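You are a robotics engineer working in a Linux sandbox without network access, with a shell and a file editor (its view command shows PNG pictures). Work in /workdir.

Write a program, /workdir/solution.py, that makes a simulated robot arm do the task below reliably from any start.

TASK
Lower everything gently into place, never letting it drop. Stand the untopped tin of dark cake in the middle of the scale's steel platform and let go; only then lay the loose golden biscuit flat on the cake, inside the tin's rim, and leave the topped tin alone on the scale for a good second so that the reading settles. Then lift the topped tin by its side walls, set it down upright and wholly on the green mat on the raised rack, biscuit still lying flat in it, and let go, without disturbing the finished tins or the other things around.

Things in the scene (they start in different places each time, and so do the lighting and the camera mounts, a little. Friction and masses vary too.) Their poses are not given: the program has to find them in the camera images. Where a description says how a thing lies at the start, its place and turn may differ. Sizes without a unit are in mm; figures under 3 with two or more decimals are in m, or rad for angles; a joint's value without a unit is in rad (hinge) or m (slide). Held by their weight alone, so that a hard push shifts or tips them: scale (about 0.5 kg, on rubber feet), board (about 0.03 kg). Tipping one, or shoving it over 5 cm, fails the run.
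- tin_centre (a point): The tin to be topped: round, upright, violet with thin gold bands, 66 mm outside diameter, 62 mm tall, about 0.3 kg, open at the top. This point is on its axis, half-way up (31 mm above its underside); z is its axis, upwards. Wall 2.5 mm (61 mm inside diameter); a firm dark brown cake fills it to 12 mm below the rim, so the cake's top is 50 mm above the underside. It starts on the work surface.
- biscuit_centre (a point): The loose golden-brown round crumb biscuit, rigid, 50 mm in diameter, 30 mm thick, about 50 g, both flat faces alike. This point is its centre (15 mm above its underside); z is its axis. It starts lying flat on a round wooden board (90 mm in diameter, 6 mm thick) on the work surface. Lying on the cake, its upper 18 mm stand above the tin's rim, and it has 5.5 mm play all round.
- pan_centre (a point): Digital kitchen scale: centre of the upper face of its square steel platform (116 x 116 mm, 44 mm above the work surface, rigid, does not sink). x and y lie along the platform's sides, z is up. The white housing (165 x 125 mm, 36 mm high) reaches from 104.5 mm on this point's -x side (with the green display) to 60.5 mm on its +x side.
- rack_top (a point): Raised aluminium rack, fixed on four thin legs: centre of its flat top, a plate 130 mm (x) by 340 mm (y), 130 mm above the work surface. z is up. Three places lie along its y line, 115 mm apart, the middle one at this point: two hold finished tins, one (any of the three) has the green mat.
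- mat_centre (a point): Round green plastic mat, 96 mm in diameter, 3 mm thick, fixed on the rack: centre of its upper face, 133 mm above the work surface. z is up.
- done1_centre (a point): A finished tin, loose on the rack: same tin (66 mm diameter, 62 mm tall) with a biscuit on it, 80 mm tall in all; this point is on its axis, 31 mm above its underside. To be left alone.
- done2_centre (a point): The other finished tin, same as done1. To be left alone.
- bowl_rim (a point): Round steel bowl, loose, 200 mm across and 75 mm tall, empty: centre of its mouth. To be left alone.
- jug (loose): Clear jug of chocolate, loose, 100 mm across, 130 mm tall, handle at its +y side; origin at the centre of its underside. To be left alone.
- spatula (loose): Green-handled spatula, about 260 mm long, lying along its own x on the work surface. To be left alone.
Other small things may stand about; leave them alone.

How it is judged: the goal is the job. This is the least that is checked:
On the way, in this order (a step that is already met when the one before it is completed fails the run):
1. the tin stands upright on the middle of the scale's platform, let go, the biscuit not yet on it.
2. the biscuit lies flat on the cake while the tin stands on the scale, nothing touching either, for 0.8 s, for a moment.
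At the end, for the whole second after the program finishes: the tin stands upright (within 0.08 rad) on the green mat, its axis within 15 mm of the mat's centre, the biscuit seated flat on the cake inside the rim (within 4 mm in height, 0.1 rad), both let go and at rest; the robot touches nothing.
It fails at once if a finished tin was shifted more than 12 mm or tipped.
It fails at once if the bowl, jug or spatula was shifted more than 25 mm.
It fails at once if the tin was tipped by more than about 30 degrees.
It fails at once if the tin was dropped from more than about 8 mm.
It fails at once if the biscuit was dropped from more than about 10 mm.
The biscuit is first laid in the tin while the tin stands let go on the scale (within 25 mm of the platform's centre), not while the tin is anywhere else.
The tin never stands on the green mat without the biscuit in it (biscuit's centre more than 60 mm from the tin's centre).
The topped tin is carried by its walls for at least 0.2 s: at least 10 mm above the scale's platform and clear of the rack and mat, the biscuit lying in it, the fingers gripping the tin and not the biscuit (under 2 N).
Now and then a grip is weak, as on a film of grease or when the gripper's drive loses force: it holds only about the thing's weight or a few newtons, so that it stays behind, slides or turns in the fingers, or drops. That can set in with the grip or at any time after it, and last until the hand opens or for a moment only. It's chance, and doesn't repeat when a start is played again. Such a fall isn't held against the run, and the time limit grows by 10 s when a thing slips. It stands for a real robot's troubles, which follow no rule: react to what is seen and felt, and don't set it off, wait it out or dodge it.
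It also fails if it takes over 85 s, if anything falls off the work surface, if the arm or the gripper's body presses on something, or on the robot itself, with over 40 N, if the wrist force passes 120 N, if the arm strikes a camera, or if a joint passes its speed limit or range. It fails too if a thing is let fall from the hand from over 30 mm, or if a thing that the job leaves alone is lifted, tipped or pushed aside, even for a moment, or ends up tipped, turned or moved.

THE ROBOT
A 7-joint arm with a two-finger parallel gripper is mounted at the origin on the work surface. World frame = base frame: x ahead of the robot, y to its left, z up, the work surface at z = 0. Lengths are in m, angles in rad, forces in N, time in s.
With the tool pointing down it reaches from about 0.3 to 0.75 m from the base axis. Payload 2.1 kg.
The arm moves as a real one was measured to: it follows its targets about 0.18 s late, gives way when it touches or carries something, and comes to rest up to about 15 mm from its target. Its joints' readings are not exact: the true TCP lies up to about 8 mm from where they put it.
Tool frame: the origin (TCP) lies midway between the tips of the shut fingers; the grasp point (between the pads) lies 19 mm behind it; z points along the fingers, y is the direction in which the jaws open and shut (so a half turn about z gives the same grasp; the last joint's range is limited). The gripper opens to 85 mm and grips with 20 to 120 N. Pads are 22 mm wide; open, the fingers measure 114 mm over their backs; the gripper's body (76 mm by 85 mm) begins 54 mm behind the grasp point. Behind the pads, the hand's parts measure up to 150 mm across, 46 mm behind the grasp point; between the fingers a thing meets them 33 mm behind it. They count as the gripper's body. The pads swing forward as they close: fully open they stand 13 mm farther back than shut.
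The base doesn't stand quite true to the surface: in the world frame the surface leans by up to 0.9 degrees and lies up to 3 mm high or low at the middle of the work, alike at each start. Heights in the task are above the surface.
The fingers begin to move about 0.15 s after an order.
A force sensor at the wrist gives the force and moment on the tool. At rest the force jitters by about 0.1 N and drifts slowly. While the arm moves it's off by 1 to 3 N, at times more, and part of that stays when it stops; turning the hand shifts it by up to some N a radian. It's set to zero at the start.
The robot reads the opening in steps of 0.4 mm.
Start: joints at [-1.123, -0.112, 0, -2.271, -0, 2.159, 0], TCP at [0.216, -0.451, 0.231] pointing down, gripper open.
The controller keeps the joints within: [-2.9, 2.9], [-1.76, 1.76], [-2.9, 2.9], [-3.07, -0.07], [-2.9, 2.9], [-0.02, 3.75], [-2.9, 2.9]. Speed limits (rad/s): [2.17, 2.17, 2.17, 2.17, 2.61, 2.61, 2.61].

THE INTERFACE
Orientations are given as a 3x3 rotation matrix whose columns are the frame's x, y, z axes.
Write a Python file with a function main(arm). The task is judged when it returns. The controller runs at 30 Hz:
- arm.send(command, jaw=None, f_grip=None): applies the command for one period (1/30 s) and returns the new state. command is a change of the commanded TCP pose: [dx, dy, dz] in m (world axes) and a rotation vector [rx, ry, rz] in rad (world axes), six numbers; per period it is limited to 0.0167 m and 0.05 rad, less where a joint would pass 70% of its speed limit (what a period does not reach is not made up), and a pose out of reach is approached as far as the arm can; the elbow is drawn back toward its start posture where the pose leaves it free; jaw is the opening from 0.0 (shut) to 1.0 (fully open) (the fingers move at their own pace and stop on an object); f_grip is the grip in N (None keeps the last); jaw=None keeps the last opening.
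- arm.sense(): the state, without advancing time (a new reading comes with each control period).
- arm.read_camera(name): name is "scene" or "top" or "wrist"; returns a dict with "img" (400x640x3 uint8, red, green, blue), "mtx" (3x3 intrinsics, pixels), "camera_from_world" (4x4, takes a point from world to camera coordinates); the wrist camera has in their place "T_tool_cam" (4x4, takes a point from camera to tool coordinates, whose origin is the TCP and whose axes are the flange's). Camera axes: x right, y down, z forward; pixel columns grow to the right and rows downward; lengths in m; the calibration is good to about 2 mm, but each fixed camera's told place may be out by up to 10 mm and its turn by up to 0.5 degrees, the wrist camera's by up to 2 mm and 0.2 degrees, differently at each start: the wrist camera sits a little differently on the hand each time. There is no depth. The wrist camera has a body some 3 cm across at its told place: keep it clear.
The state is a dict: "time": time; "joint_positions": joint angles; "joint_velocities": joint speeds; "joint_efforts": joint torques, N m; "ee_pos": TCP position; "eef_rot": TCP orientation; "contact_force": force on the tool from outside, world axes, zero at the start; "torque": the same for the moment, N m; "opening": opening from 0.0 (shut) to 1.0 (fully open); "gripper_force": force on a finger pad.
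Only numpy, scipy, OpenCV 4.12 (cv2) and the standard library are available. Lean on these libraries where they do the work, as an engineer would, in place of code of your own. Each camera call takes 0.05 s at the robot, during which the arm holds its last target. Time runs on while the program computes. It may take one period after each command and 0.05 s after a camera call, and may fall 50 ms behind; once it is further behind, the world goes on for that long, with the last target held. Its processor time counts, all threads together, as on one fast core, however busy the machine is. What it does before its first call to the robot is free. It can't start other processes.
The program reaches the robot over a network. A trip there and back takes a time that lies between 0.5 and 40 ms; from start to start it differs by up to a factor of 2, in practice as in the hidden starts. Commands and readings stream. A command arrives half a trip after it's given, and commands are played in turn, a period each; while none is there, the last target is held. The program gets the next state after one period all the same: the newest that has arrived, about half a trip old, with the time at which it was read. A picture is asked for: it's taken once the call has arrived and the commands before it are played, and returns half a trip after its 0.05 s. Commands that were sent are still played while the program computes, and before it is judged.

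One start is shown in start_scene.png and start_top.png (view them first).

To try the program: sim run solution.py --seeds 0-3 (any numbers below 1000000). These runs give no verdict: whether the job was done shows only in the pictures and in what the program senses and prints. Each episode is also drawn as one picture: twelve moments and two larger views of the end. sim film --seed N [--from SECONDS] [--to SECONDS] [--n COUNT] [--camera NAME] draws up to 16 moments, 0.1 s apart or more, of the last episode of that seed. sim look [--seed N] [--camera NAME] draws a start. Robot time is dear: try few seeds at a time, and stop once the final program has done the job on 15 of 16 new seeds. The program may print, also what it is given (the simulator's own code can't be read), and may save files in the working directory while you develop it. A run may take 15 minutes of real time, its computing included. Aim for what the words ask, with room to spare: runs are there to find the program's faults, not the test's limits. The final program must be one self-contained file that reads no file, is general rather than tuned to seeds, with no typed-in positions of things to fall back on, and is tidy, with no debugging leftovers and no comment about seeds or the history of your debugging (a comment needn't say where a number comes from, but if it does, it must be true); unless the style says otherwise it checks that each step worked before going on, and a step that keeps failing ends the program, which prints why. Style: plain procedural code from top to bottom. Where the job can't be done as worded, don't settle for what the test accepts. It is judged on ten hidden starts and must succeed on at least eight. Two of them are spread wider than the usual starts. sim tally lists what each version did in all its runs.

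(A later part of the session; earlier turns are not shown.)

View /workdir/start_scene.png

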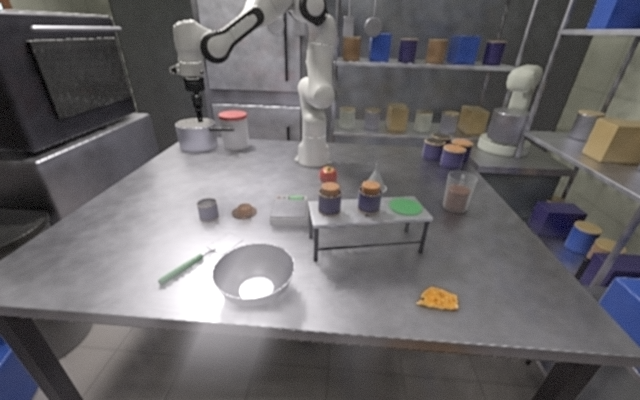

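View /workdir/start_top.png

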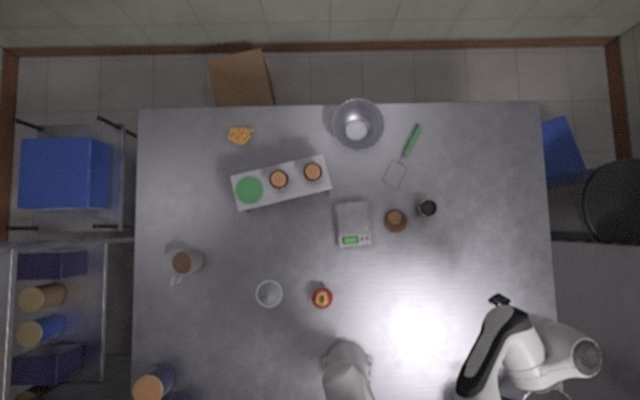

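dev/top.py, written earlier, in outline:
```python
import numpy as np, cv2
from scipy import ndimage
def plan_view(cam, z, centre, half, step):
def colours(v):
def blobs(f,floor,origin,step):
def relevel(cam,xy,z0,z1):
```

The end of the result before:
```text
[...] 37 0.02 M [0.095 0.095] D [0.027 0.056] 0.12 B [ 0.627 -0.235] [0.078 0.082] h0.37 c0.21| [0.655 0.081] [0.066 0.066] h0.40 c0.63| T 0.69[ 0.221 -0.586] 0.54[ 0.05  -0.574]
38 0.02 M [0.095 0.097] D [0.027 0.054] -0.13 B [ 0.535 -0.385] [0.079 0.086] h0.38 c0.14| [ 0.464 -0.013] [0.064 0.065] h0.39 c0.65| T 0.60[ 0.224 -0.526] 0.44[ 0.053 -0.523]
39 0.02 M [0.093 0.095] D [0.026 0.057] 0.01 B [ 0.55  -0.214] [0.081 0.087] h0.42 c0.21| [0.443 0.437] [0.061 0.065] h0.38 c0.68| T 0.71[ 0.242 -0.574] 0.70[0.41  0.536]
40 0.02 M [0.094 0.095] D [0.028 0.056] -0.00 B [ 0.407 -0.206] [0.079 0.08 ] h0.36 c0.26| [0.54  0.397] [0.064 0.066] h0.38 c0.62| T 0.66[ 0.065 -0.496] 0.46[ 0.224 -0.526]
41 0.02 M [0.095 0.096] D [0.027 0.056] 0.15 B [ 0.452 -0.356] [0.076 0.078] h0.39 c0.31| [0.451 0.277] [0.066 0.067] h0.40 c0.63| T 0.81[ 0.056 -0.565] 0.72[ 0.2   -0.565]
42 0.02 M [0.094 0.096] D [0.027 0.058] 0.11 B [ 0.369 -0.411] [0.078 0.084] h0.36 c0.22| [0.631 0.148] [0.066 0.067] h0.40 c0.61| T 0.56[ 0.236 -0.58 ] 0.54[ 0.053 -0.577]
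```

```bash
cd /workdir; cat > dev/p1.py <<'E'
import numpy as np, pickle, time, cv2
from scipy.spatial.transform import Rotation as Rot
E
sed -n '1,/^if __name__/p' dev/top.py | head -n -1 >> dev/p1.py; cat >> dev/p1.py <<'E'
def down(yaw):
    c,s=np.cos(yaw),np.sin(yaw); return np.array([[c,s,0],[s,-c,0],[0,0,-1.]])
def main(arm):
    s=arm.sense(); C=dict(p=s['ee_pos'].copy(),R=s['eef_rot'].copy(),yaw=-1.123); log=[]; shots=[]
    def step(p,R,jaw=None):
        d=np.r_[p-C['p'],Rot.from_matrix(R@C['R'].T).as_rotvec()]
        s=arm.send(d,jaw=jaw); C['p']=p;C['R']=R; log.append((p,R,s)); return s
    def move(p,yaw,v=0.3,wait=15):
        p0,y0=C['p'],C['yaw']; p=np.array(p)
        T=max(1.5*np.linalg.norm(p-p0)/v,1.5*abs(yaw-y0)/1.2,0.4); n=int(T*30)+1
        for k in range(1,n+1):
            u=k/n;u=u*u*(3-2*u); step(p0+u*(p-p0),down(y0+u*(yaw-y0)))
        C['yaw']=yaw
        for k in range(wait): step(p,down(yaw))
    def shot(tag):
        c=arm.read_camera('wrist'); shots.append((tag,c,arm.sense()))
    top=arm.read_camera('top'); scene=arm.read_camera('scene')
    mat,disp,board,tins,cost,mis,W=survey(top)
    m=relevel(top,mat[0]['xy'],.04,.133); d=disp[0]['xy']+[0.08,-0.02]
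    b=[b for b in board if b['xy'][1]<-0.1][0]['xy']; t=[p for s,p in tins if p[0]>0.3][0]
    print(m,d,b,t)
    Y=np.pi/2
    move([t[0],t[1]+0.03,0.16],0.0); shot('tin')
    move([t[0],t[1],0.10],0.0,v=0.15); shot('tin')
    move([b[0],b[1],0.14],0.5); shot('bis')
    move([b[0],b[1],0.07],0.5,v=0.15); shot('bis')
    move([b[0],b[1],0.2],0.5,wait=0)
    move([d[0],d[1]+0.03,0.2],Y); shot('scale')
    move([d[0],d[1],0.12],Y,v=0.15); shot('scale')
    move([d[0],d[1],0.27],Y,wait=0)
    move([m[0],m[1],0.27],Y); shot('mat')
    pickle.dump(dict(top=top,scene=scene,log=log,shots=shots),open('data/p1_%d.pk'%int(time.time()*1000),'wb'))
E
sim run dev/p1.py --seeds 20; sim run dev/p1.py --seeds 1; python3 -c "
import pickle,glob,cv2,numpy as np
for k,f in enumerate(sorted(glob.glob('data/p1*'))):
    d=pickle.load(open(f,'rb')); ims=[s[1]['img'] for s in d['shots']]+[d['scene']['img'],d['top']['img']]
    cv2.imwrite(f'w{k}.png',np.vstack([np.hstack(ims[i:i+3]) for i in (0,3,6)])[...,::-1])
"; python3 -c "import matplotlib"
```

View /workdir/w0.png

View /workdir/w1.png

```text
seed 20: ran (16.16 s)
  peaks (forces smoothed over 0.04 s; joint_speed as a share of its limit): {'wrist_N': 2.19, 'joint_speed': 0.53}
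  printed:
    [0.48989428 0.35275038] [ 0.68381752 -0.10966423] [ 0.42383968 -0.32414028] [ 0.578 -0.433]
seed 20 drawn, picture: /workdir/pics/film_2_20.png
1 run
seed 1: ran (14.53 s)
  peaks (forces smoothed over 0.04 s; joint_speed as a share of its limit): {'wrist_N': 2.27, 'joint_speed': 0.5}
  printed:
    [0.60375746 0.20622826] [0.6153913  0.01319565] [ 0.61849729 -0.31188788] [ 0.512 -0.229]
seed 1 drawn, picture: /workdir/pics/film_3_1.png
1 run
Traceback (most recent call last):
  File "<string>", line 1, in <module>
    import matplotlib
ModuleNotFoundError: No module named 'matplotlib'
```

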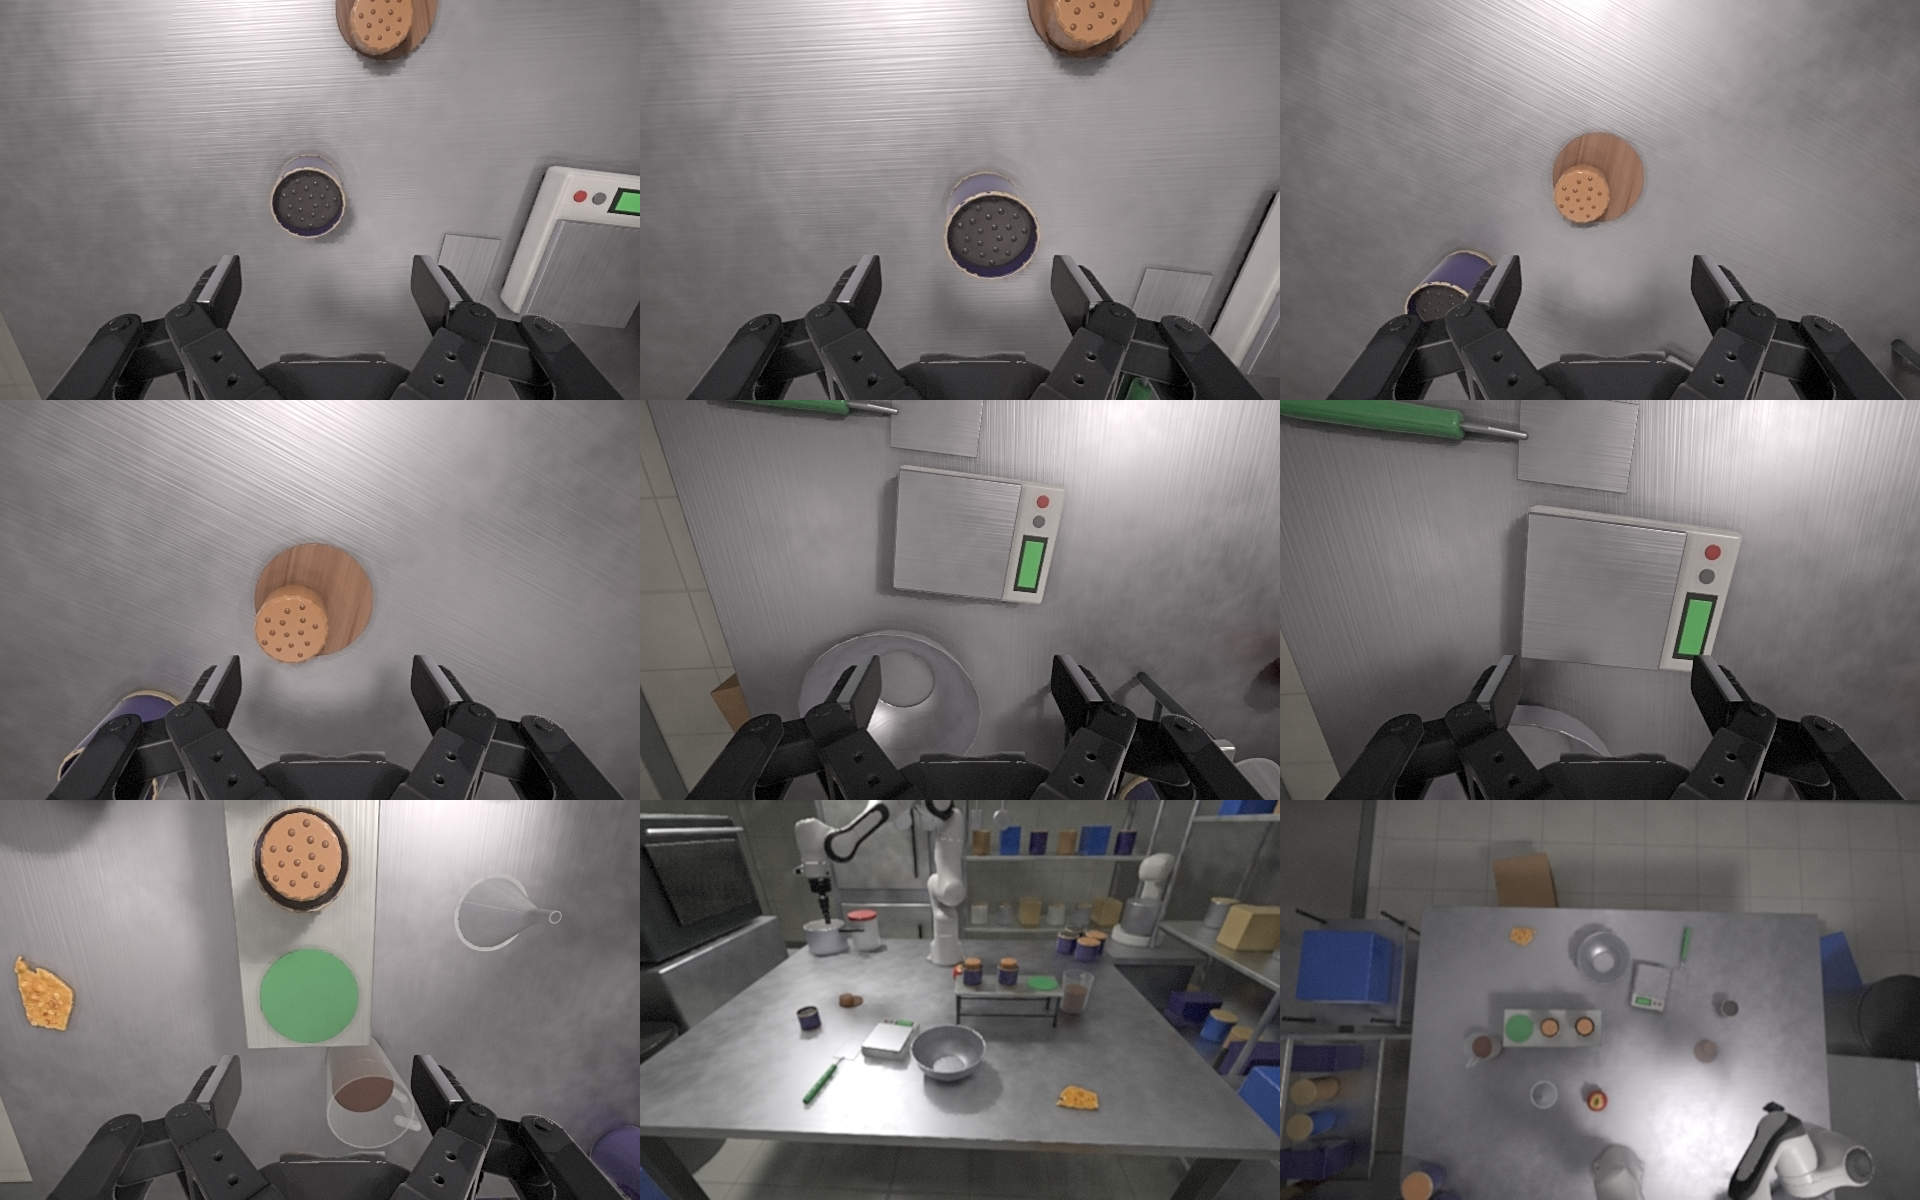

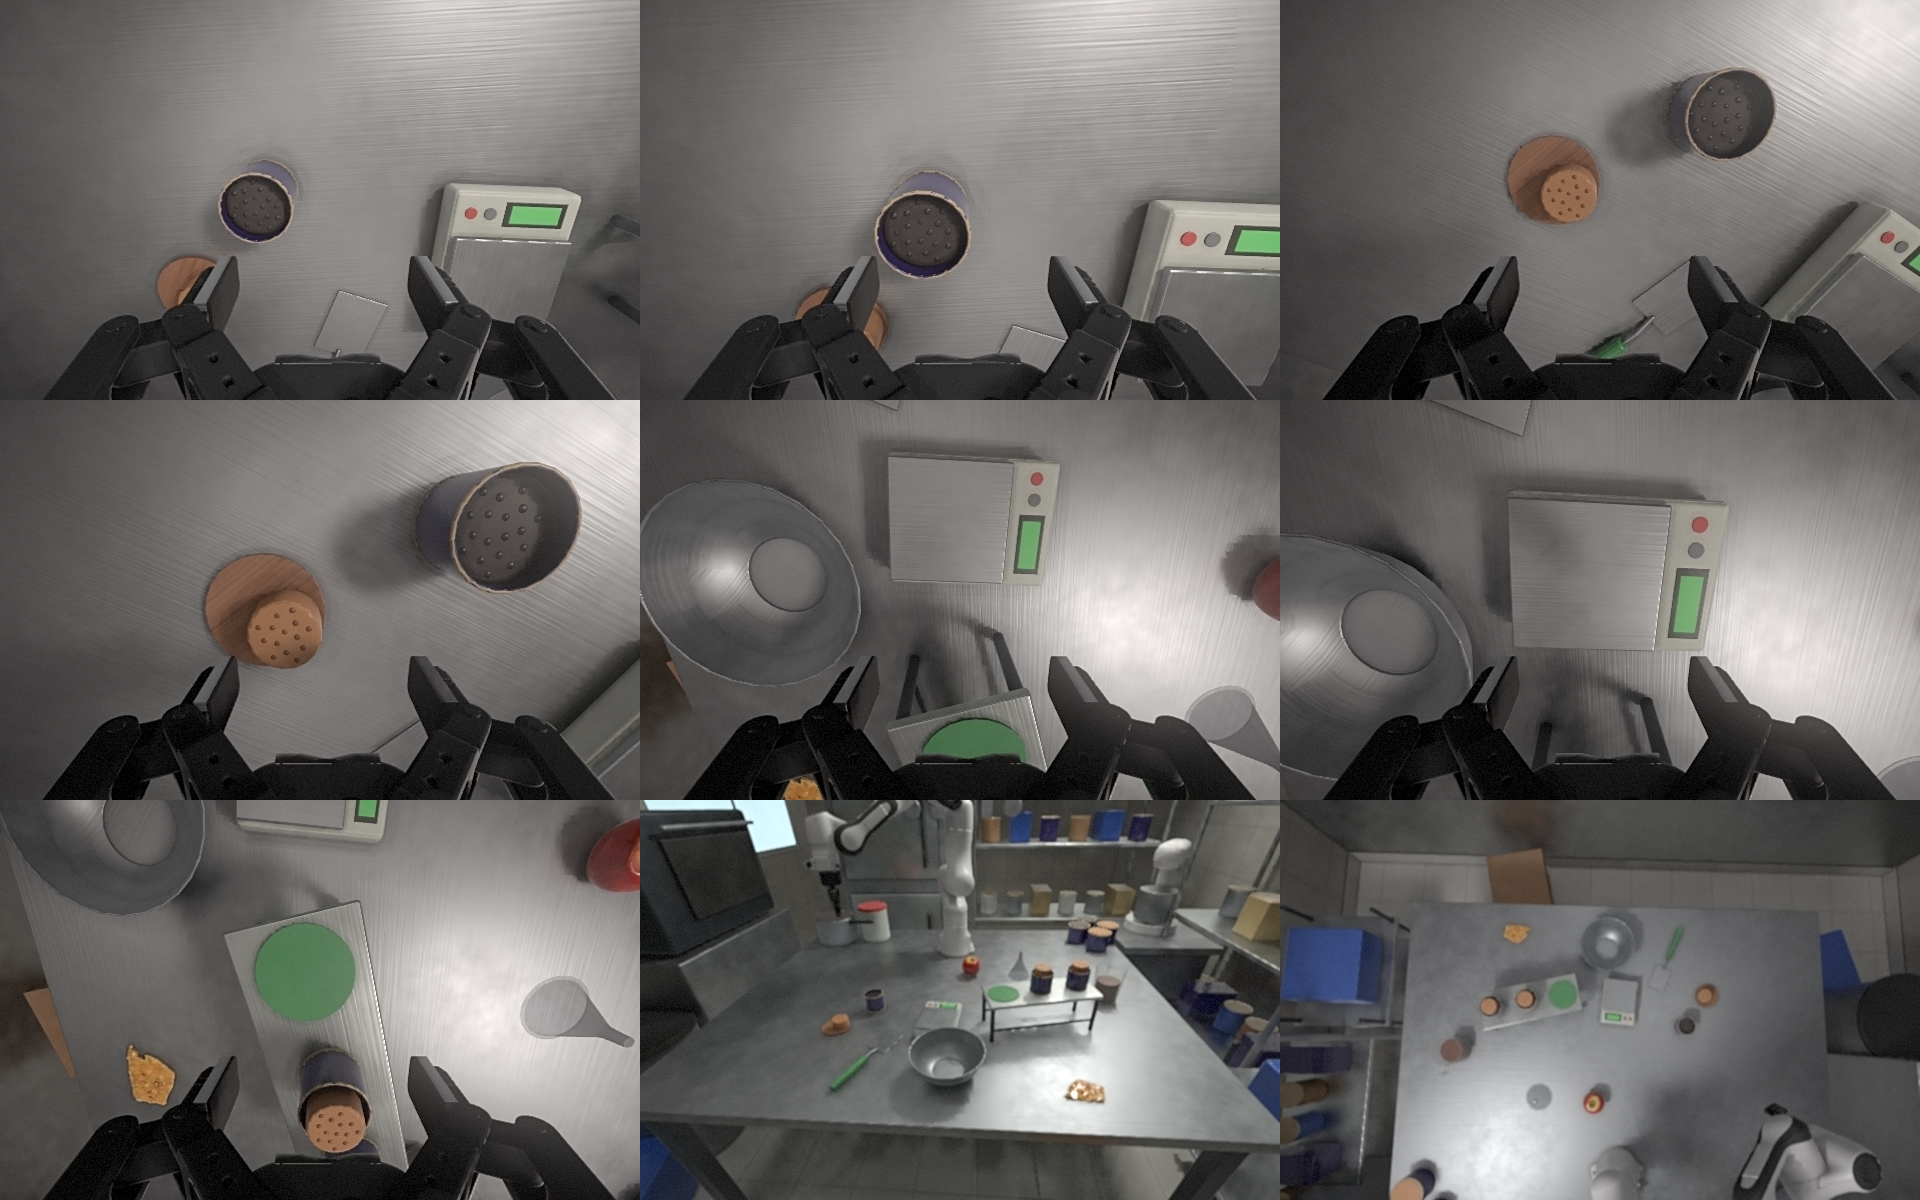

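```bash
cd /workdir; python3 -c "
import pickle,glob,cv2,numpy as np
from scipy.spatial.transform import Rotation as Rot
np.set_printoptions(precision=1,suppress=True,linewidth=200)
D=[pickle.load(open(f,'rb')) for f in sorted(glob.glob('data/p1*'))]
rows=[]
for d,cs in zip(D,[[(352,230),(305,210)],[(285,230),(275,210)]]):
    a=[d['shots'][k][1]['img'][v-80:v+80,u-80:u+80] for k,(u,v) in zip((1,3),cs)]
    rows.append(np.hstack(a))
cv2.imwrite('z.png',cv2.resize(np.vstack(rows),None,fx=5,fy=5,interpolation=cv2.INTER_CUBIC)[...,::-1])
for p,R,s in D[1]['log'][::4]:
    print('%.2f'%s['time'],p*1000,(s['ee_pos']-p)*1000,Rot.from_matrix(s['eef_rot']@R.T).as_rotvec()*1000,s['contact_force'])
"
```

View /workdir/z.png

```text
0.13 [ 216.9 -450.8  232.1] [-0.2 -0.2  0.1] [-1.5 -0.7 -0.9] [-0.1  0.1  0. ]
0.27 [ 222.5 -446.1  230.7] [-5.7 -4.9  1.4] [ -1.5  -0.7 -21.9] [-0.3 -0.   0. ]
0.40 [ 234.6 -435.7  227.8] [-14.7 -13.7   4.4] [ -1.7  -0.4 -60.9] [-0.6 -0.5  0.9]
0.53 [ 252.3 -420.7  223.5] [-21.6 -21.8   7.2] [   0.5    2.4 -100.2] [-1.9  0.7  1.1]
0.67 [ 274.4 -401.8  218.1] [-26.3 -26.8   8.3] [   6.    9. -128.] [-0.8  0.  -1.1]
0.80 [ 299.9 -380.   211.8] [-29.5 -30.8   8.7] [   6.8   14.1 -147.4] [-0.1 -0.6  0.2]
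0.93 [ 327.8 -356.2  205. ] [-32.2 -33.4   9.3] [   4.1   17.4 -160.7] [-0.4  0.5 -0.7]
1.07 [ 357.  -331.3  197.9] [-34.6 -33.9  11. ] [  -1.2   18.6 -168.5] [-0.4  0.7  0.1]
1.20 [ 386.4 -306.2  190.7] [-36.6 -32.8  13.5] [  -7.7   17.3 -171.4] [ 1.2  1.7 -0.6]
1.33 [ 415.1 -281.7  183.7] [-37.4 -30.4  14.8] [ -11.7   14.1 -169.8] [2.8 2.  1.2]
1.47 [ 441.9 -258.8  177.1] [-38.5 -25.8  12.7] [ -12.1   10.3 -164. ] [ 2.4  3.8 -1.2]
1.60 [ 465.9 -238.4  171.3] [-38.3 -20.   10.1] [  -8.6    6.5 -154. ] [ 0.8  5.3 -1.7]
1.73 [ 485.9 -221.3  166.4] [-34.8 -14.1   8.9] [  -2.     1.9 -139.4] [ 1.6  4.4 -0.7]
1.87 [ 500.9 -208.5  162.7] [-29.2  -8.6   7.8] [   2.2   -0.1 -117.6] [1.7 4.5 2.8]
2.00 [ 509.9 -200.8  160.5] [-22.   -2.8   5.8] [  3.8   0.3 -89.3] [ 2.2  4.7 -0.4]
2.13 [ 512. -199.  160.] [-12.9   4.1   3. ] [  5.7   1.1 -55.9] [ 1.2  5.7 -0.4]
2.27 [ 512. -199.  160.] [-7.2  8.1  1.1] [  8.1   1.1 -37.2] [2.7 4.8 0.2]
2.40 [ 512. -199.  160.] [-5.7  7.7  0.7] [  8.2   0.7 -31.8] [1.8 4.4 0.3]
2.53 [ 512. -199.  160.] [-5.8  6.1  1. ] [  6.8   0.3 -30.4] [1.4 4.8 0.1]
2.73 [ 512.  -199.8  158.5] [-5.9  6.1  2.6] [  5.3   0.7 -29.1] [ 1.6  4.3 -0.2]
2.86 [ 512.  -204.9  148.1] [-6.1 11.  12.4] [  4.9   1.6 -28.5] [ 1.7  5.  -0. ]
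2.99 [ 512.  -212.9  132.1] [-5.9 16.  23.7] [  5.7   0.6 -29.1] [1.2 4.6 0.7]
3.12 [ 512.  -221.2  115.6] [-5.6 17.4 28.1] [  7.3  -0.7 -30.5] [1.9 4.1 1.2]
3.26 [ 512.  -227.3  103.3] [-6.4 14.8 22.6] [  9.    0.5 -31.8] [ 2.4  4.7 -0.5]
3.39 [ 512. -229.  100.] [-7.7  9.6  9.1] [ 11.4   2.8 -32.5] [ 1.9  3.4 -0.7]
3.52 [ 512. -229.  100.] [-8.   6.4 -0.1] [ 13.4   4.8 -32.3] [ 1.1  4.3 -1.1]
3.66 [ 512. -229.  100.] [-6.9  6.  -1.1] [ 12.2   4.6 -30.6] [ 1.5  4.3 -0.3]
3.79 [ 512. -229.  100.] [-5.1  6.2 -0. ] [  9.8   2.6 -28.4] [ 2.   4.8 -0.2]
3.98 [ 514.5 -230.9  100.9] [-7.   8.  -0.6] [  7.6   2.5 -39. ] [ 1.5  4.7 -0.1]
4.11 [ 531.4 -244.1  107.3] [-22.3  19.8  -5.6] [   5.4   -0.4 -105.7] [ 1.3  5.3 -0.8]
4.24 [ 558.  -264.8  117.3] [-37.7  32.9  -8.8] [   1.9  -11.3 -171.9] [ 0.5  5.1 -0.9]
4.38 [ 586.5 -287.   128. ] [-45.   40.5  -7.5] [  -0.9  -17.  -202.6] [1.7 5.3 1.7]
4.51 [ 609.2 -304.7  136.5] [-41.3  38.5  -3. ] [  -3.5  -19.2 -187.6] [1.3 6.7 1.1]
4.64 [ 618.5 -311.9  140. ] [-26.7  25.9   2.5] [  -3.9  -18.2 -124.2] [3.3 5.1 1.2]
4.78 [ 618.5 -311.9  140. ] [-11.3  13.    4.3] [ -0.  -16.2 -63.3] [2.  5.1 1. ]
4.91 [ 618.5 -311.9  140. ] [-5.2  8.6  1.3] [  3.7 -13.3 -40.6] [ 1.   5.9 -0.2]
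5.04 [ 618.5 -311.9  140. ] [-3.3  7.4 -0.5] [  5.4 -11.5 -32.1] [0.7 6.4 0.3]
5.22 [ 618.5 -311.9  139.6] [-3.1  6.   0.7] [  4.4 -10.9 -28.2] [0.9 6.7 0.5]
5.36 [ 618.5 -311.9  130.8] [-3.2  5.4  9.6] [  2.9 -10.2 -27. ] [0.9 6.3 0.7]
5.49 [ 618.5 -311.9  114.4] [-4.3  5.5 22.3] [  3.3  -4.4 -26.3] [1.  6.4 0.9]
5.62 [ 618.5 -311.9   95.6] [-5.1  5.8 29.7] [  5.5   3.3 -25.9] [0.1 6.8 1. ]
5.76 [ 618.5 -311.9   79.2] [-4.1  5.2 27.8] [  6.5   5.8 -25.6] [0.5 6.8 0. ]
5.89 [ 618.5 -311.9   70.4] [-3.3  4.7 16.8] [  7.2   7.6 -25.4] [ 0.6  6.5 -1. ]
6.03 [ 618.5 -311.9   70. ] [-3.2  4.4  3. ] [  7.2   9.4 -24.8] [ 1.1  6.1 -0.9]
6.16 [ 618.5 -311.9   70. ] [-3.3  4.  -1.3] [  5.5  10.3 -24. ] [ 1.   6.4 -0.7]
6.29 [ 618.5 -311.9   70. ] [-3.   3.7 -1.2] [  3.2   9.9 -23.2] [0.6 6.5 0.2]
6.42 [ 618.5 -311.9   70. ] [-3.   3.4 -1.3] [  1.3  10.4 -22.3] [0.8 6.7 0.1]
6.61 [ 618.5 -311.9   83.5] [ -3.1   3.1 -14.8] [ -0.8  11.3 -21.4] [ 0.8  6.6 -0.4]
6.74 [ 618.5 -311.9  115.8] [ -1.5   1.8 -42. ] [ -5.3   5.9 -20.7] [ 0.8  5.6 -1. ]
6.88 [ 618.5 -311.9  154.2] [  0.7  -0.3 -58.8] [-11.6   1.2 -20.1] [ 1.8  6.3 -1.8]
7.01 [ 618.5 -311.9  186.5] [  1.8  -1.9 -52.8] [-16.4  -0.7 -20.6] [-0.1  6.2 -1.1]
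7.14 [ 618.5 -311.9  200. ] [  1.2  -1.7 -25.3] [-19.1  -3.9 -21.4] [0.8 7.8 1.6]
7.28 [ 618.4 -306.3  200. ] [-0.2 -5.9  0.7] [-20.2  -7.  -37.6] [1.  5.2 1.8]
7.41 [ 618.3 -290.8  200. ] [  0.  -18.1   5.4] [-19.4  -6.5 -71.2] [0.1 5.2 0.4]
7.54 [ 618.1 -267.1  200. ] [  2.7 -32.1   2.7] [ -16.9   -1.9 -106.9] [-0.4  5.4  0.6]
7.67 [ 617.8 -236.8  200. ] [  6.2 -41.9  -1.6] [ -10.     6.8 -137.7] [ 0.8  3.9 -0.3]
7.81 [ 617.5 -201.8  200. ] [ 10.  -46.8  -3.4] [  -2.5   10.  -161.4] [-0.5  6.8  1.5]
7.94 [ 617.2 -163.8  200. ] [ 12.6 -48.4  -2.6] [   4.     9.4 -178. ] [0.9 6.1 2. ]
8.07 [ 616.9 -124.5  200. ] [ 13.5 -47.5  -1.2] [   9.7    8.9 -187.5] [-2.2  8.1  0.9]
8.21 [616.5 -85.6 200. ] [ 12.9 -44.8  -0.4] [  14.4    9.3 -189.8] [-0.8  9.  -1.5]
8.34 [616.2 -48.9 200. ] [ 11.4 -40.3  -0.2] [  18.3   10.4 -184.9] [-1.8  6.6 -0.2]
8.47 [615.9 -16.  200. ] [  9.5 -34.5  -0.4] [  19.7   11.6 -172.2] [-1.2  8.4 -1.4]
8.61 [615.7  11.2 200. ] [  7.6 -27.3  -0.5] [  19.1   12.4 -152. ] [-2.4  9.5 -1. ]
8.74 [615.5  31.  200. ] [  5.9 -18.5  -0.7] [  18.2   12.9 -124.6] [-2.5  7.6 -0.6]
8.88 [615.4  41.8 200. ] [ 4.7 -7.8 -0.9] [ 17.4  13.2 -90.2] [-3.1  8.   0.2]
9.01 [615.4  43.2 200. ] [ 3.8  3.7 -0.9] [ 17.1  13.1 -52.8] [-3.5  8.4 -0.7]
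9.14 [615.4  43.2 200. ] [ 3.5  7.9 -1. ] [ 16.8  13.1 -35.7] [-3.2  8.2  0.6]
9.28 [615.4  43.2 200. ] [ 3.7  6.3 -1.3] [ 14.6  12.9 -30.7] [-3.4  8.1  0.1]
9.41 [615.4  43.2 200. ] [ 3.9  4.1 -1.6] [ 11.7  12.7 -29.1] [-3.4  8.   0. ]
9.60 [615.4  42.1 197.1] [4.1 4.3 0.9] [  8.   12.4 -27.2] [-3.2  8.1  0.4]
9.73 [615.4  37.8 185.7] [ 4.2  7.8 11.2] [  5.7  11.2 -26.3] [-2.9  8.2  1.1]
9.87 [615.4  31.6 169.2] [ 3.1 10.4 22.2] [  3.    8.8 -26.2] [-2.7  8.1  1.1]
10.00 [615.4  24.8 150.8] [ 1.3 11.  28.6] [  1.2   7.2 -26.8] [-2.6  8.5  0.7]
10.13 [615.4  18.5 134.3] [ 0.3  9.8 27.5] [  1.3   7.5 -27.7] [-2.5  7.6  0.8]
10.27 [615.4  14.3 122.9] [-0.2  7.1 19.8] [  2.2   9.1 -28.3] [-2.3  6.9  1. ]
10.40 [615.4  13.2 120. ] [-0.3  3.1  7.7] [  2.6  10.6 -28.3] [-2.9  7.5 -0.7]
10.53 [615.4  13.2 120. ] [-0.1  0.8  0.6] [  1.8  11.2 -27.4] [-3.1  7.6 -0.8]
10.67 [615.4  13.2 120. ] [0.4 0.8 0.1] [ -0.   10.  -25.8] [-3.3  8.  -0.1]
10.80 [615.4  13.2 120. ] [0.5 1.4 0. ] [ -1.9   9.4 -24.2] [-3.3  8.   0.1]
10.98 [615.4  13.2 123.2] [ 0.6  1.2 -3.3] [ -4.5   9.2 -23.1] [-3.   7.9  0.2]
11.12 [615.4  13.2 145.3] [  0.8   0.8 -24.9] [ -6.    8.3 -22.3] [-3.   7.9 -0.8]
11.25 [615.4  13.2 180.4] [  2.2  -0.  -50.4] [ -8.8   0.1 -21.2] [-2.7  8.3 -1.4]
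11.38 [615.4  13.2 219.1] [  2.9  -1.5 -61.4] [-14.5  -3.4 -20.8] [-3.3  7.8 -0.8]
11.52 [615.4  13.2 251.8] [  3.2  -2.1 -52.9] [-17.5  -7.8 -21.9] [-2.8  6.7 -0.5]
11.65 [615.4  13.2 269.2] [  1.8  -2.1 -29.6] [-18.7 -12.8 -22.8] [-3.7  6.7  1.4]
11.78 [615.1  18.6 270. ] [ 0.2 -7.1 -4.1] [-18.7 -16.3 -22.9] [-2.9  8.   1.7]
11.92 [613.8  39.8 270. ] [  0.6 -24.9   2.3] [-17.2 -15.8 -19.3] [-3.   7.2  0.6]
12.05 [611.8  72.  270. ] [  1.5 -43.1   1.1] [-14.  -12.7  -0.9] [-2.3  6.3 -0. ]
12.18 [609.6 109.7 270. ] [  1.7 -53.   -0.2] [-11.2 -10.9  12. ] [-3.5  7.   1. ]
12.32 [607.3 147.4 270. ] [ -0.2 -52.   -1.1] [ -7.2 -10.1  18.8] [-3.1  6.7 -1.1]
12.45 [605.4 179.6 270. ] [ -2.5 -43.   -0.9] [ -1.6 -11.7  22. ] [-3.   8.4  0.6]
12.58 [604.1 200.8 270. ] [ -5.  -28.5  -0.7] [  3.9 -11.6  22.4] [-3.   9.3  0.1]
12.72 [603.8 206.2 270. ] [-6.8 -9.1 -0.8] [  7.6 -10.2  20.9] [-4.5  8.1  1.5]
12.85 [603.8 206.2 270. ] [-6.9  1.4 -1.4] [ 9.1 -8.6 18.8] [-3.3  8.9  0.2]
12.98 [603.8 206.2 270. ] [-5.5  1.5 -1.6] [ 9.1 -7.7 15.7] [-3.1  7.4  0.3]
13.12 [603.8 206.2 270. ] [-4.2 -0.9 -1.4] [ 8.1 -7.9 11.5] [-3.4  8.1  0.4]
```

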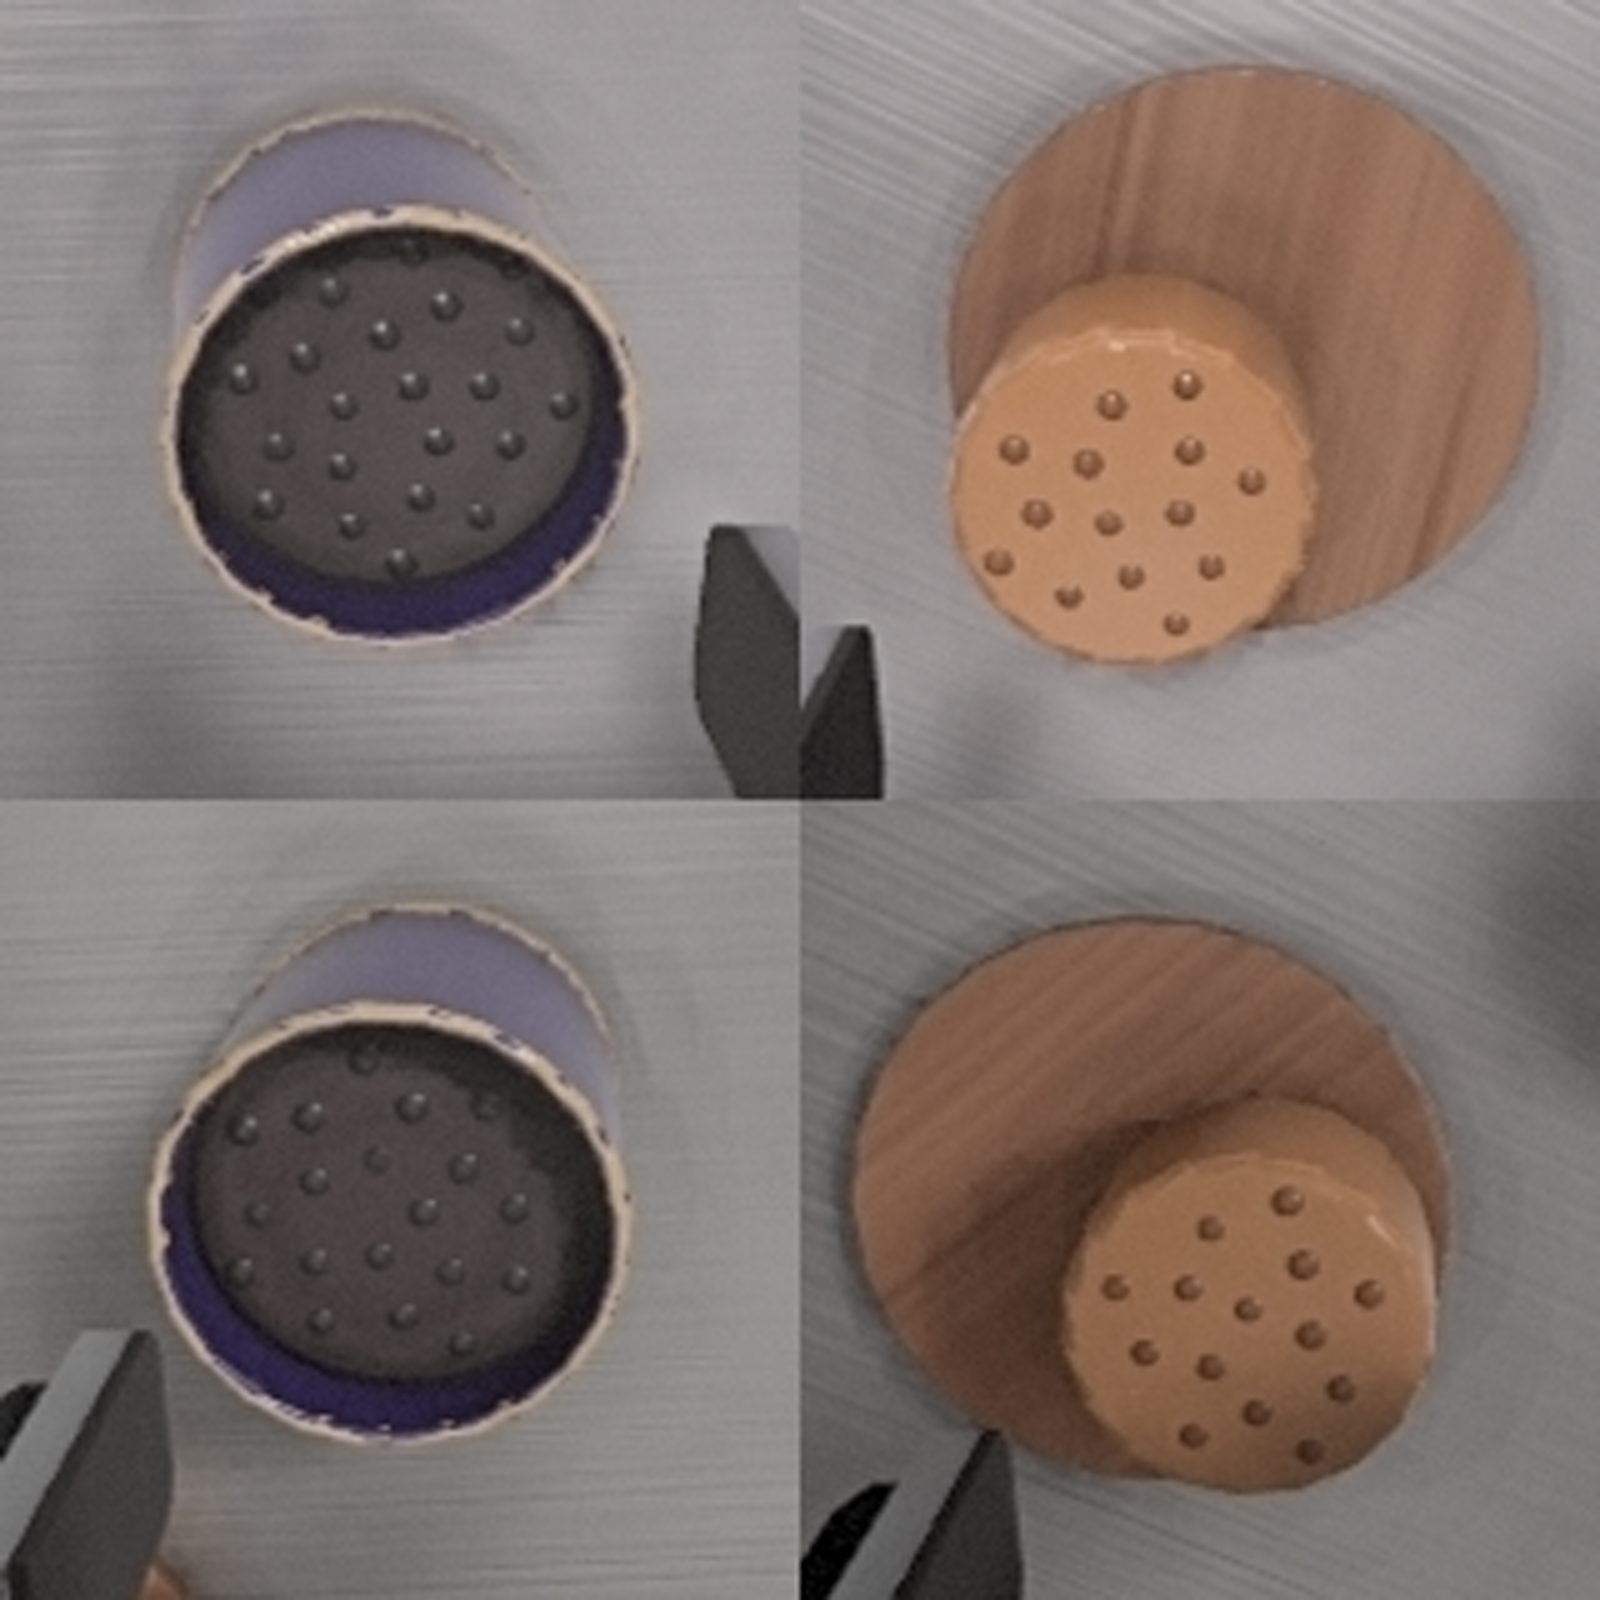

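```bash
cd /workdir; cat > dev/fit.py <<'E'
import numpy as np, cv2
from scipy.optimize import least_squares
from top import plan_view, colours, blobs
def eye_of(cam):
    T=cam['camera_from_world']; return -T[:3,:3].T@T[:3,3]
def project(cam,p):
    T=cam['camera_from_world']; q=(p@T[:3,:3].T+T[:3,3])@cam['mtx'].T
    return q[...,:2]/q[...,2:]
def wcam(c,s):
    T=np.eye(4);T[:3,:3]=s['eef_rot'];T[:3,3]=s['ee_pos']
    return dict(c,camera_from_world=np.linalg.inv(T@c['T_tool_cam']))
def shade(kind,rgb):
    r,g,b=rgb[...,0],rgb[...,1],rgb[...,2]
    if kind=='tin': return -np.log((r+g)/2+25)
    if kind=='biscuit': return (r+g-1.5*b)/150
    if kind=='board': return (r-b)/100
    return (2*g-r-b)/120
RAD=dict(tin=0.0305,biscuit=0.025,mat=0.048,board=0.045)
def seek(cam,kind,guess,reach):
    step=0.001; R=RAD[kind]; half=reach+R+0.004
    v,o=plan_view(cam,guess[2],guess,(half,half),step)
    f=cv2.GaussianBlur(shade(kind,v),(0,0),1.0)
    gy,gx=cv2.Sobel(f,-1,1,0)/8,cv2.Sobel(f,-1,0,1)/8
    n=np.hypot(gx,gy)+0.02
    k=np.arange(-int(R/step)-4,int(R/step)+5); X,Y=np.meshgrid(k,k,indexing='ij'); d=np.hypot(X,Y)+1e-6
    ring=np.exp(-0.5*((d-R/step)/1.2)**2); ring/=ring.sum()
    sc=-cv2.matchTemplate(gx/n,(ring*X/d).astype('f4'),cv2.TM_CCORR)-cv2.matchTemplate(gy/n,(ring*Y/d).astype('f4'),cv2.TM_CCORR)
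    i,j=np.unravel_index(sc.argmax(),sc.shape)
    return np.r_[o+(np.array([i,j])+k[-1])*step,guess[2]],sc.max()
def refine(cam,kind,c,dbg=None):
    R=RAD[kind]; eye=eye_of(cam); a=np.arange(90)*2*np.pi/90
    u=np.column_stack([np.cos(a),np.sin(a),0*a]); img=cam['img'].astype('f4')
    for span in (0.004,0.002,0.0012):
        t=np.arange(-span-0.001,span+0.00101,0.0002)
        px=project(cam,c+u[:,None]*(R+t)[None,:,None]).astype('f4')
        prof=shade(kind,cv2.remap(img,px[...,0],px[...,1],cv2.INTER_LINEAR,borderMode=cv2.BORDER_REPLICATE))
        prof=cv2.GaussianBlur(prof,(0,3),1.5)
        drop=prof[:,2:-8]-prof[:,8:-2]
        k=drop.argmax(1); st=drop.max(1)
        ok=(st>0.04)&(k>0)&(k<drop.shape[1]-1)
        if ok.sum()<15: return c,0,0
        rays=(c+u*(R+t[5:-5][k])[:,None]-eye)[ok]; rays/=rays[:,2:]
        res=lambda p:(np.linalg.norm(eye[:2]+rays[:,:2]*(p[2]-eye[2])-p[:2],axis=1)-R)*1000*(c[2]-eye[2])/(p[2]-eye[2])
        c=least_squares(res,c,loss='cauchy',f_scale=span*200,x_scale=0.001,max_nfev=15).x
    r=res(c)
    if dbg is not None:
        for p,e in zip(project(cam,eye+rays*(c[2]-eye[2])),r): dbg.append((p,e))
    return c,np.sum(abs(r)<0.6)/90,np.median(st)
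if __name__=='__main__':
    import pickle,glob,time
    np.set_printoptions(precision=1,suppress=True)
    vs=[]
    for f in sorted(glob.glob('data/p1*')):
        d=pickle.load(open(f,'rb'))
        for tag,c,s in d['shots']:
            cam=wcam(c,s)
            for kind,z in dict(tin=[('tin',.062)],bis=[('biscuit',.036),('board',.006)],mat=[('mat',.133)],scale=[])[tag]:
                t=time.time();g,sc=seek(cam,kind,np.r_[s['ee_pos'][:2],z],0.06); p,q,st=refine(cam,kind,g)
                print(kind,g*1000,'%.2f'%sc,p*1000,'%.2f %.2f'%(q,st),'%.3f'%(time.time()-t))
            if tag=='scale':
                v,o=plan_view(cam,0.036,s['ee_pos'],(0.14,0.12),0.001)
                grey,green,warm,yellow=colours(v)
                for b in blobs(green,0.15,o,0.001)+blobs(warm,0.3,o,0.001): print(b['xy']*1000,b['size']*1000,b['axis']*100,b['peak'])
                vs.append(plan_view(cam,0.044,s['ee_pos'],(0.12,0.10),0.00025)[0]); print('origin',(s['ee_pos'][:2]-[.12,.1])*1000,'eye',eye_of(cam)*1000)
    cv2.imwrite('z.png',np.vstack([np.hstack(vs[:2]),np.hstack(vs[2:])])[...,::-1].astype('u1'))
E
python3 dev/fit.py
```

View /workdir/z.png

```text
tin [ 579.3 -410.5   62. ] 0.76 [ 580.5 -410.8   60.5] 1.00 0.62 0.010
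tin [ 578.7 -409.2   62. ] 0.80 [ 579.9 -409.5   60.1] 1.00 0.74 0.006
biscuit [ 432.  -343.7   36. ] 0.75 [ 435.6 -341.2   24.6] 0.81 0.15 0.009
board [ 420.  -333.7    6. ] 0.74 [ 420.  -332.7   -2.1] 0.81 0.12 0.006
biscuit [ 430.6 -342.5   36. ] 0.73 [ 436.1 -340.2   25.5] 0.88 0.18 0.007
board [ 419.6 -332.5    6. ] 0.67 [ 420.1 -331.6   -0.8] 0.79 0.16 0.006
[607.5 -90.3] [24.4 58. ] [14.1 99. ] 0.5210619
[ 598.5 -153.3] [11.2 11.8] [-96.3  26.9] 0.55116934
origin [ 558.9 -177.2] eye [ 679.  -160.7  341.1]
[605.9 -88.3] [24.  58.4] [13.  99.2] 0.5390232
[ 597.1 -151.7] [11.3 12.1] [-96.8  25.1] 0.66997117
origin [ 563.4 -209.7] eye [ 686.9 -191.3  261.7]
mat [497.7 357.1 133. ] 0.84 [497.4 355.8 138. ] 1.00 0.18 0.008
tin [ 513.6 -251.1   62. ] 0.78 [ 514.3 -251.1   60.6] 1.00 0.66 0.007
tin [ 513.  -249.3   62. ] 0.78 [ 513.4 -250.    60.8] 0.98 0.72 0.006
biscuit [ 628.4 -330.6   36. ] 0.75 [ 632.  -330.4   28. ] 0.89 0.14 0.006
board [ 633.4 -347.6    6. ] 0.76 [ 634.9 -348.2    2.1] 0.84 0.11 0.007
biscuit [ 627.4 -329.6   36. ] 0.65 [ 633.1 -329.2   26. ] 0.68 0.11 0.008
board [ 633.4 -345.6    6. ] 0.73 [ 634.5 -346.6    2.7] 0.82 0.13 0.006
[547.4  13.8] [22.4 56.2] [ 8.1 99.7] 0.41411942
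[542.8 -49.1] [11.6 12.2] [-99.9   3.8] 0.55219555
origin [499.4 -53.5] eye [622.5 -38.1 338.8]
[545.8  16.1] [21.8 56.8] [ 6.8 99.8] 0.3692368
[541.2 -47.5] [11.5 12.2] [-99.1 -13.4] 0.52842534
origin [495.9 -85.4] eye [618.9 -68.2 261.7]
mat [617.  193.2 133. ] 0.81 [616.9 192.6 135.8] 0.99 0.14 0.007
```

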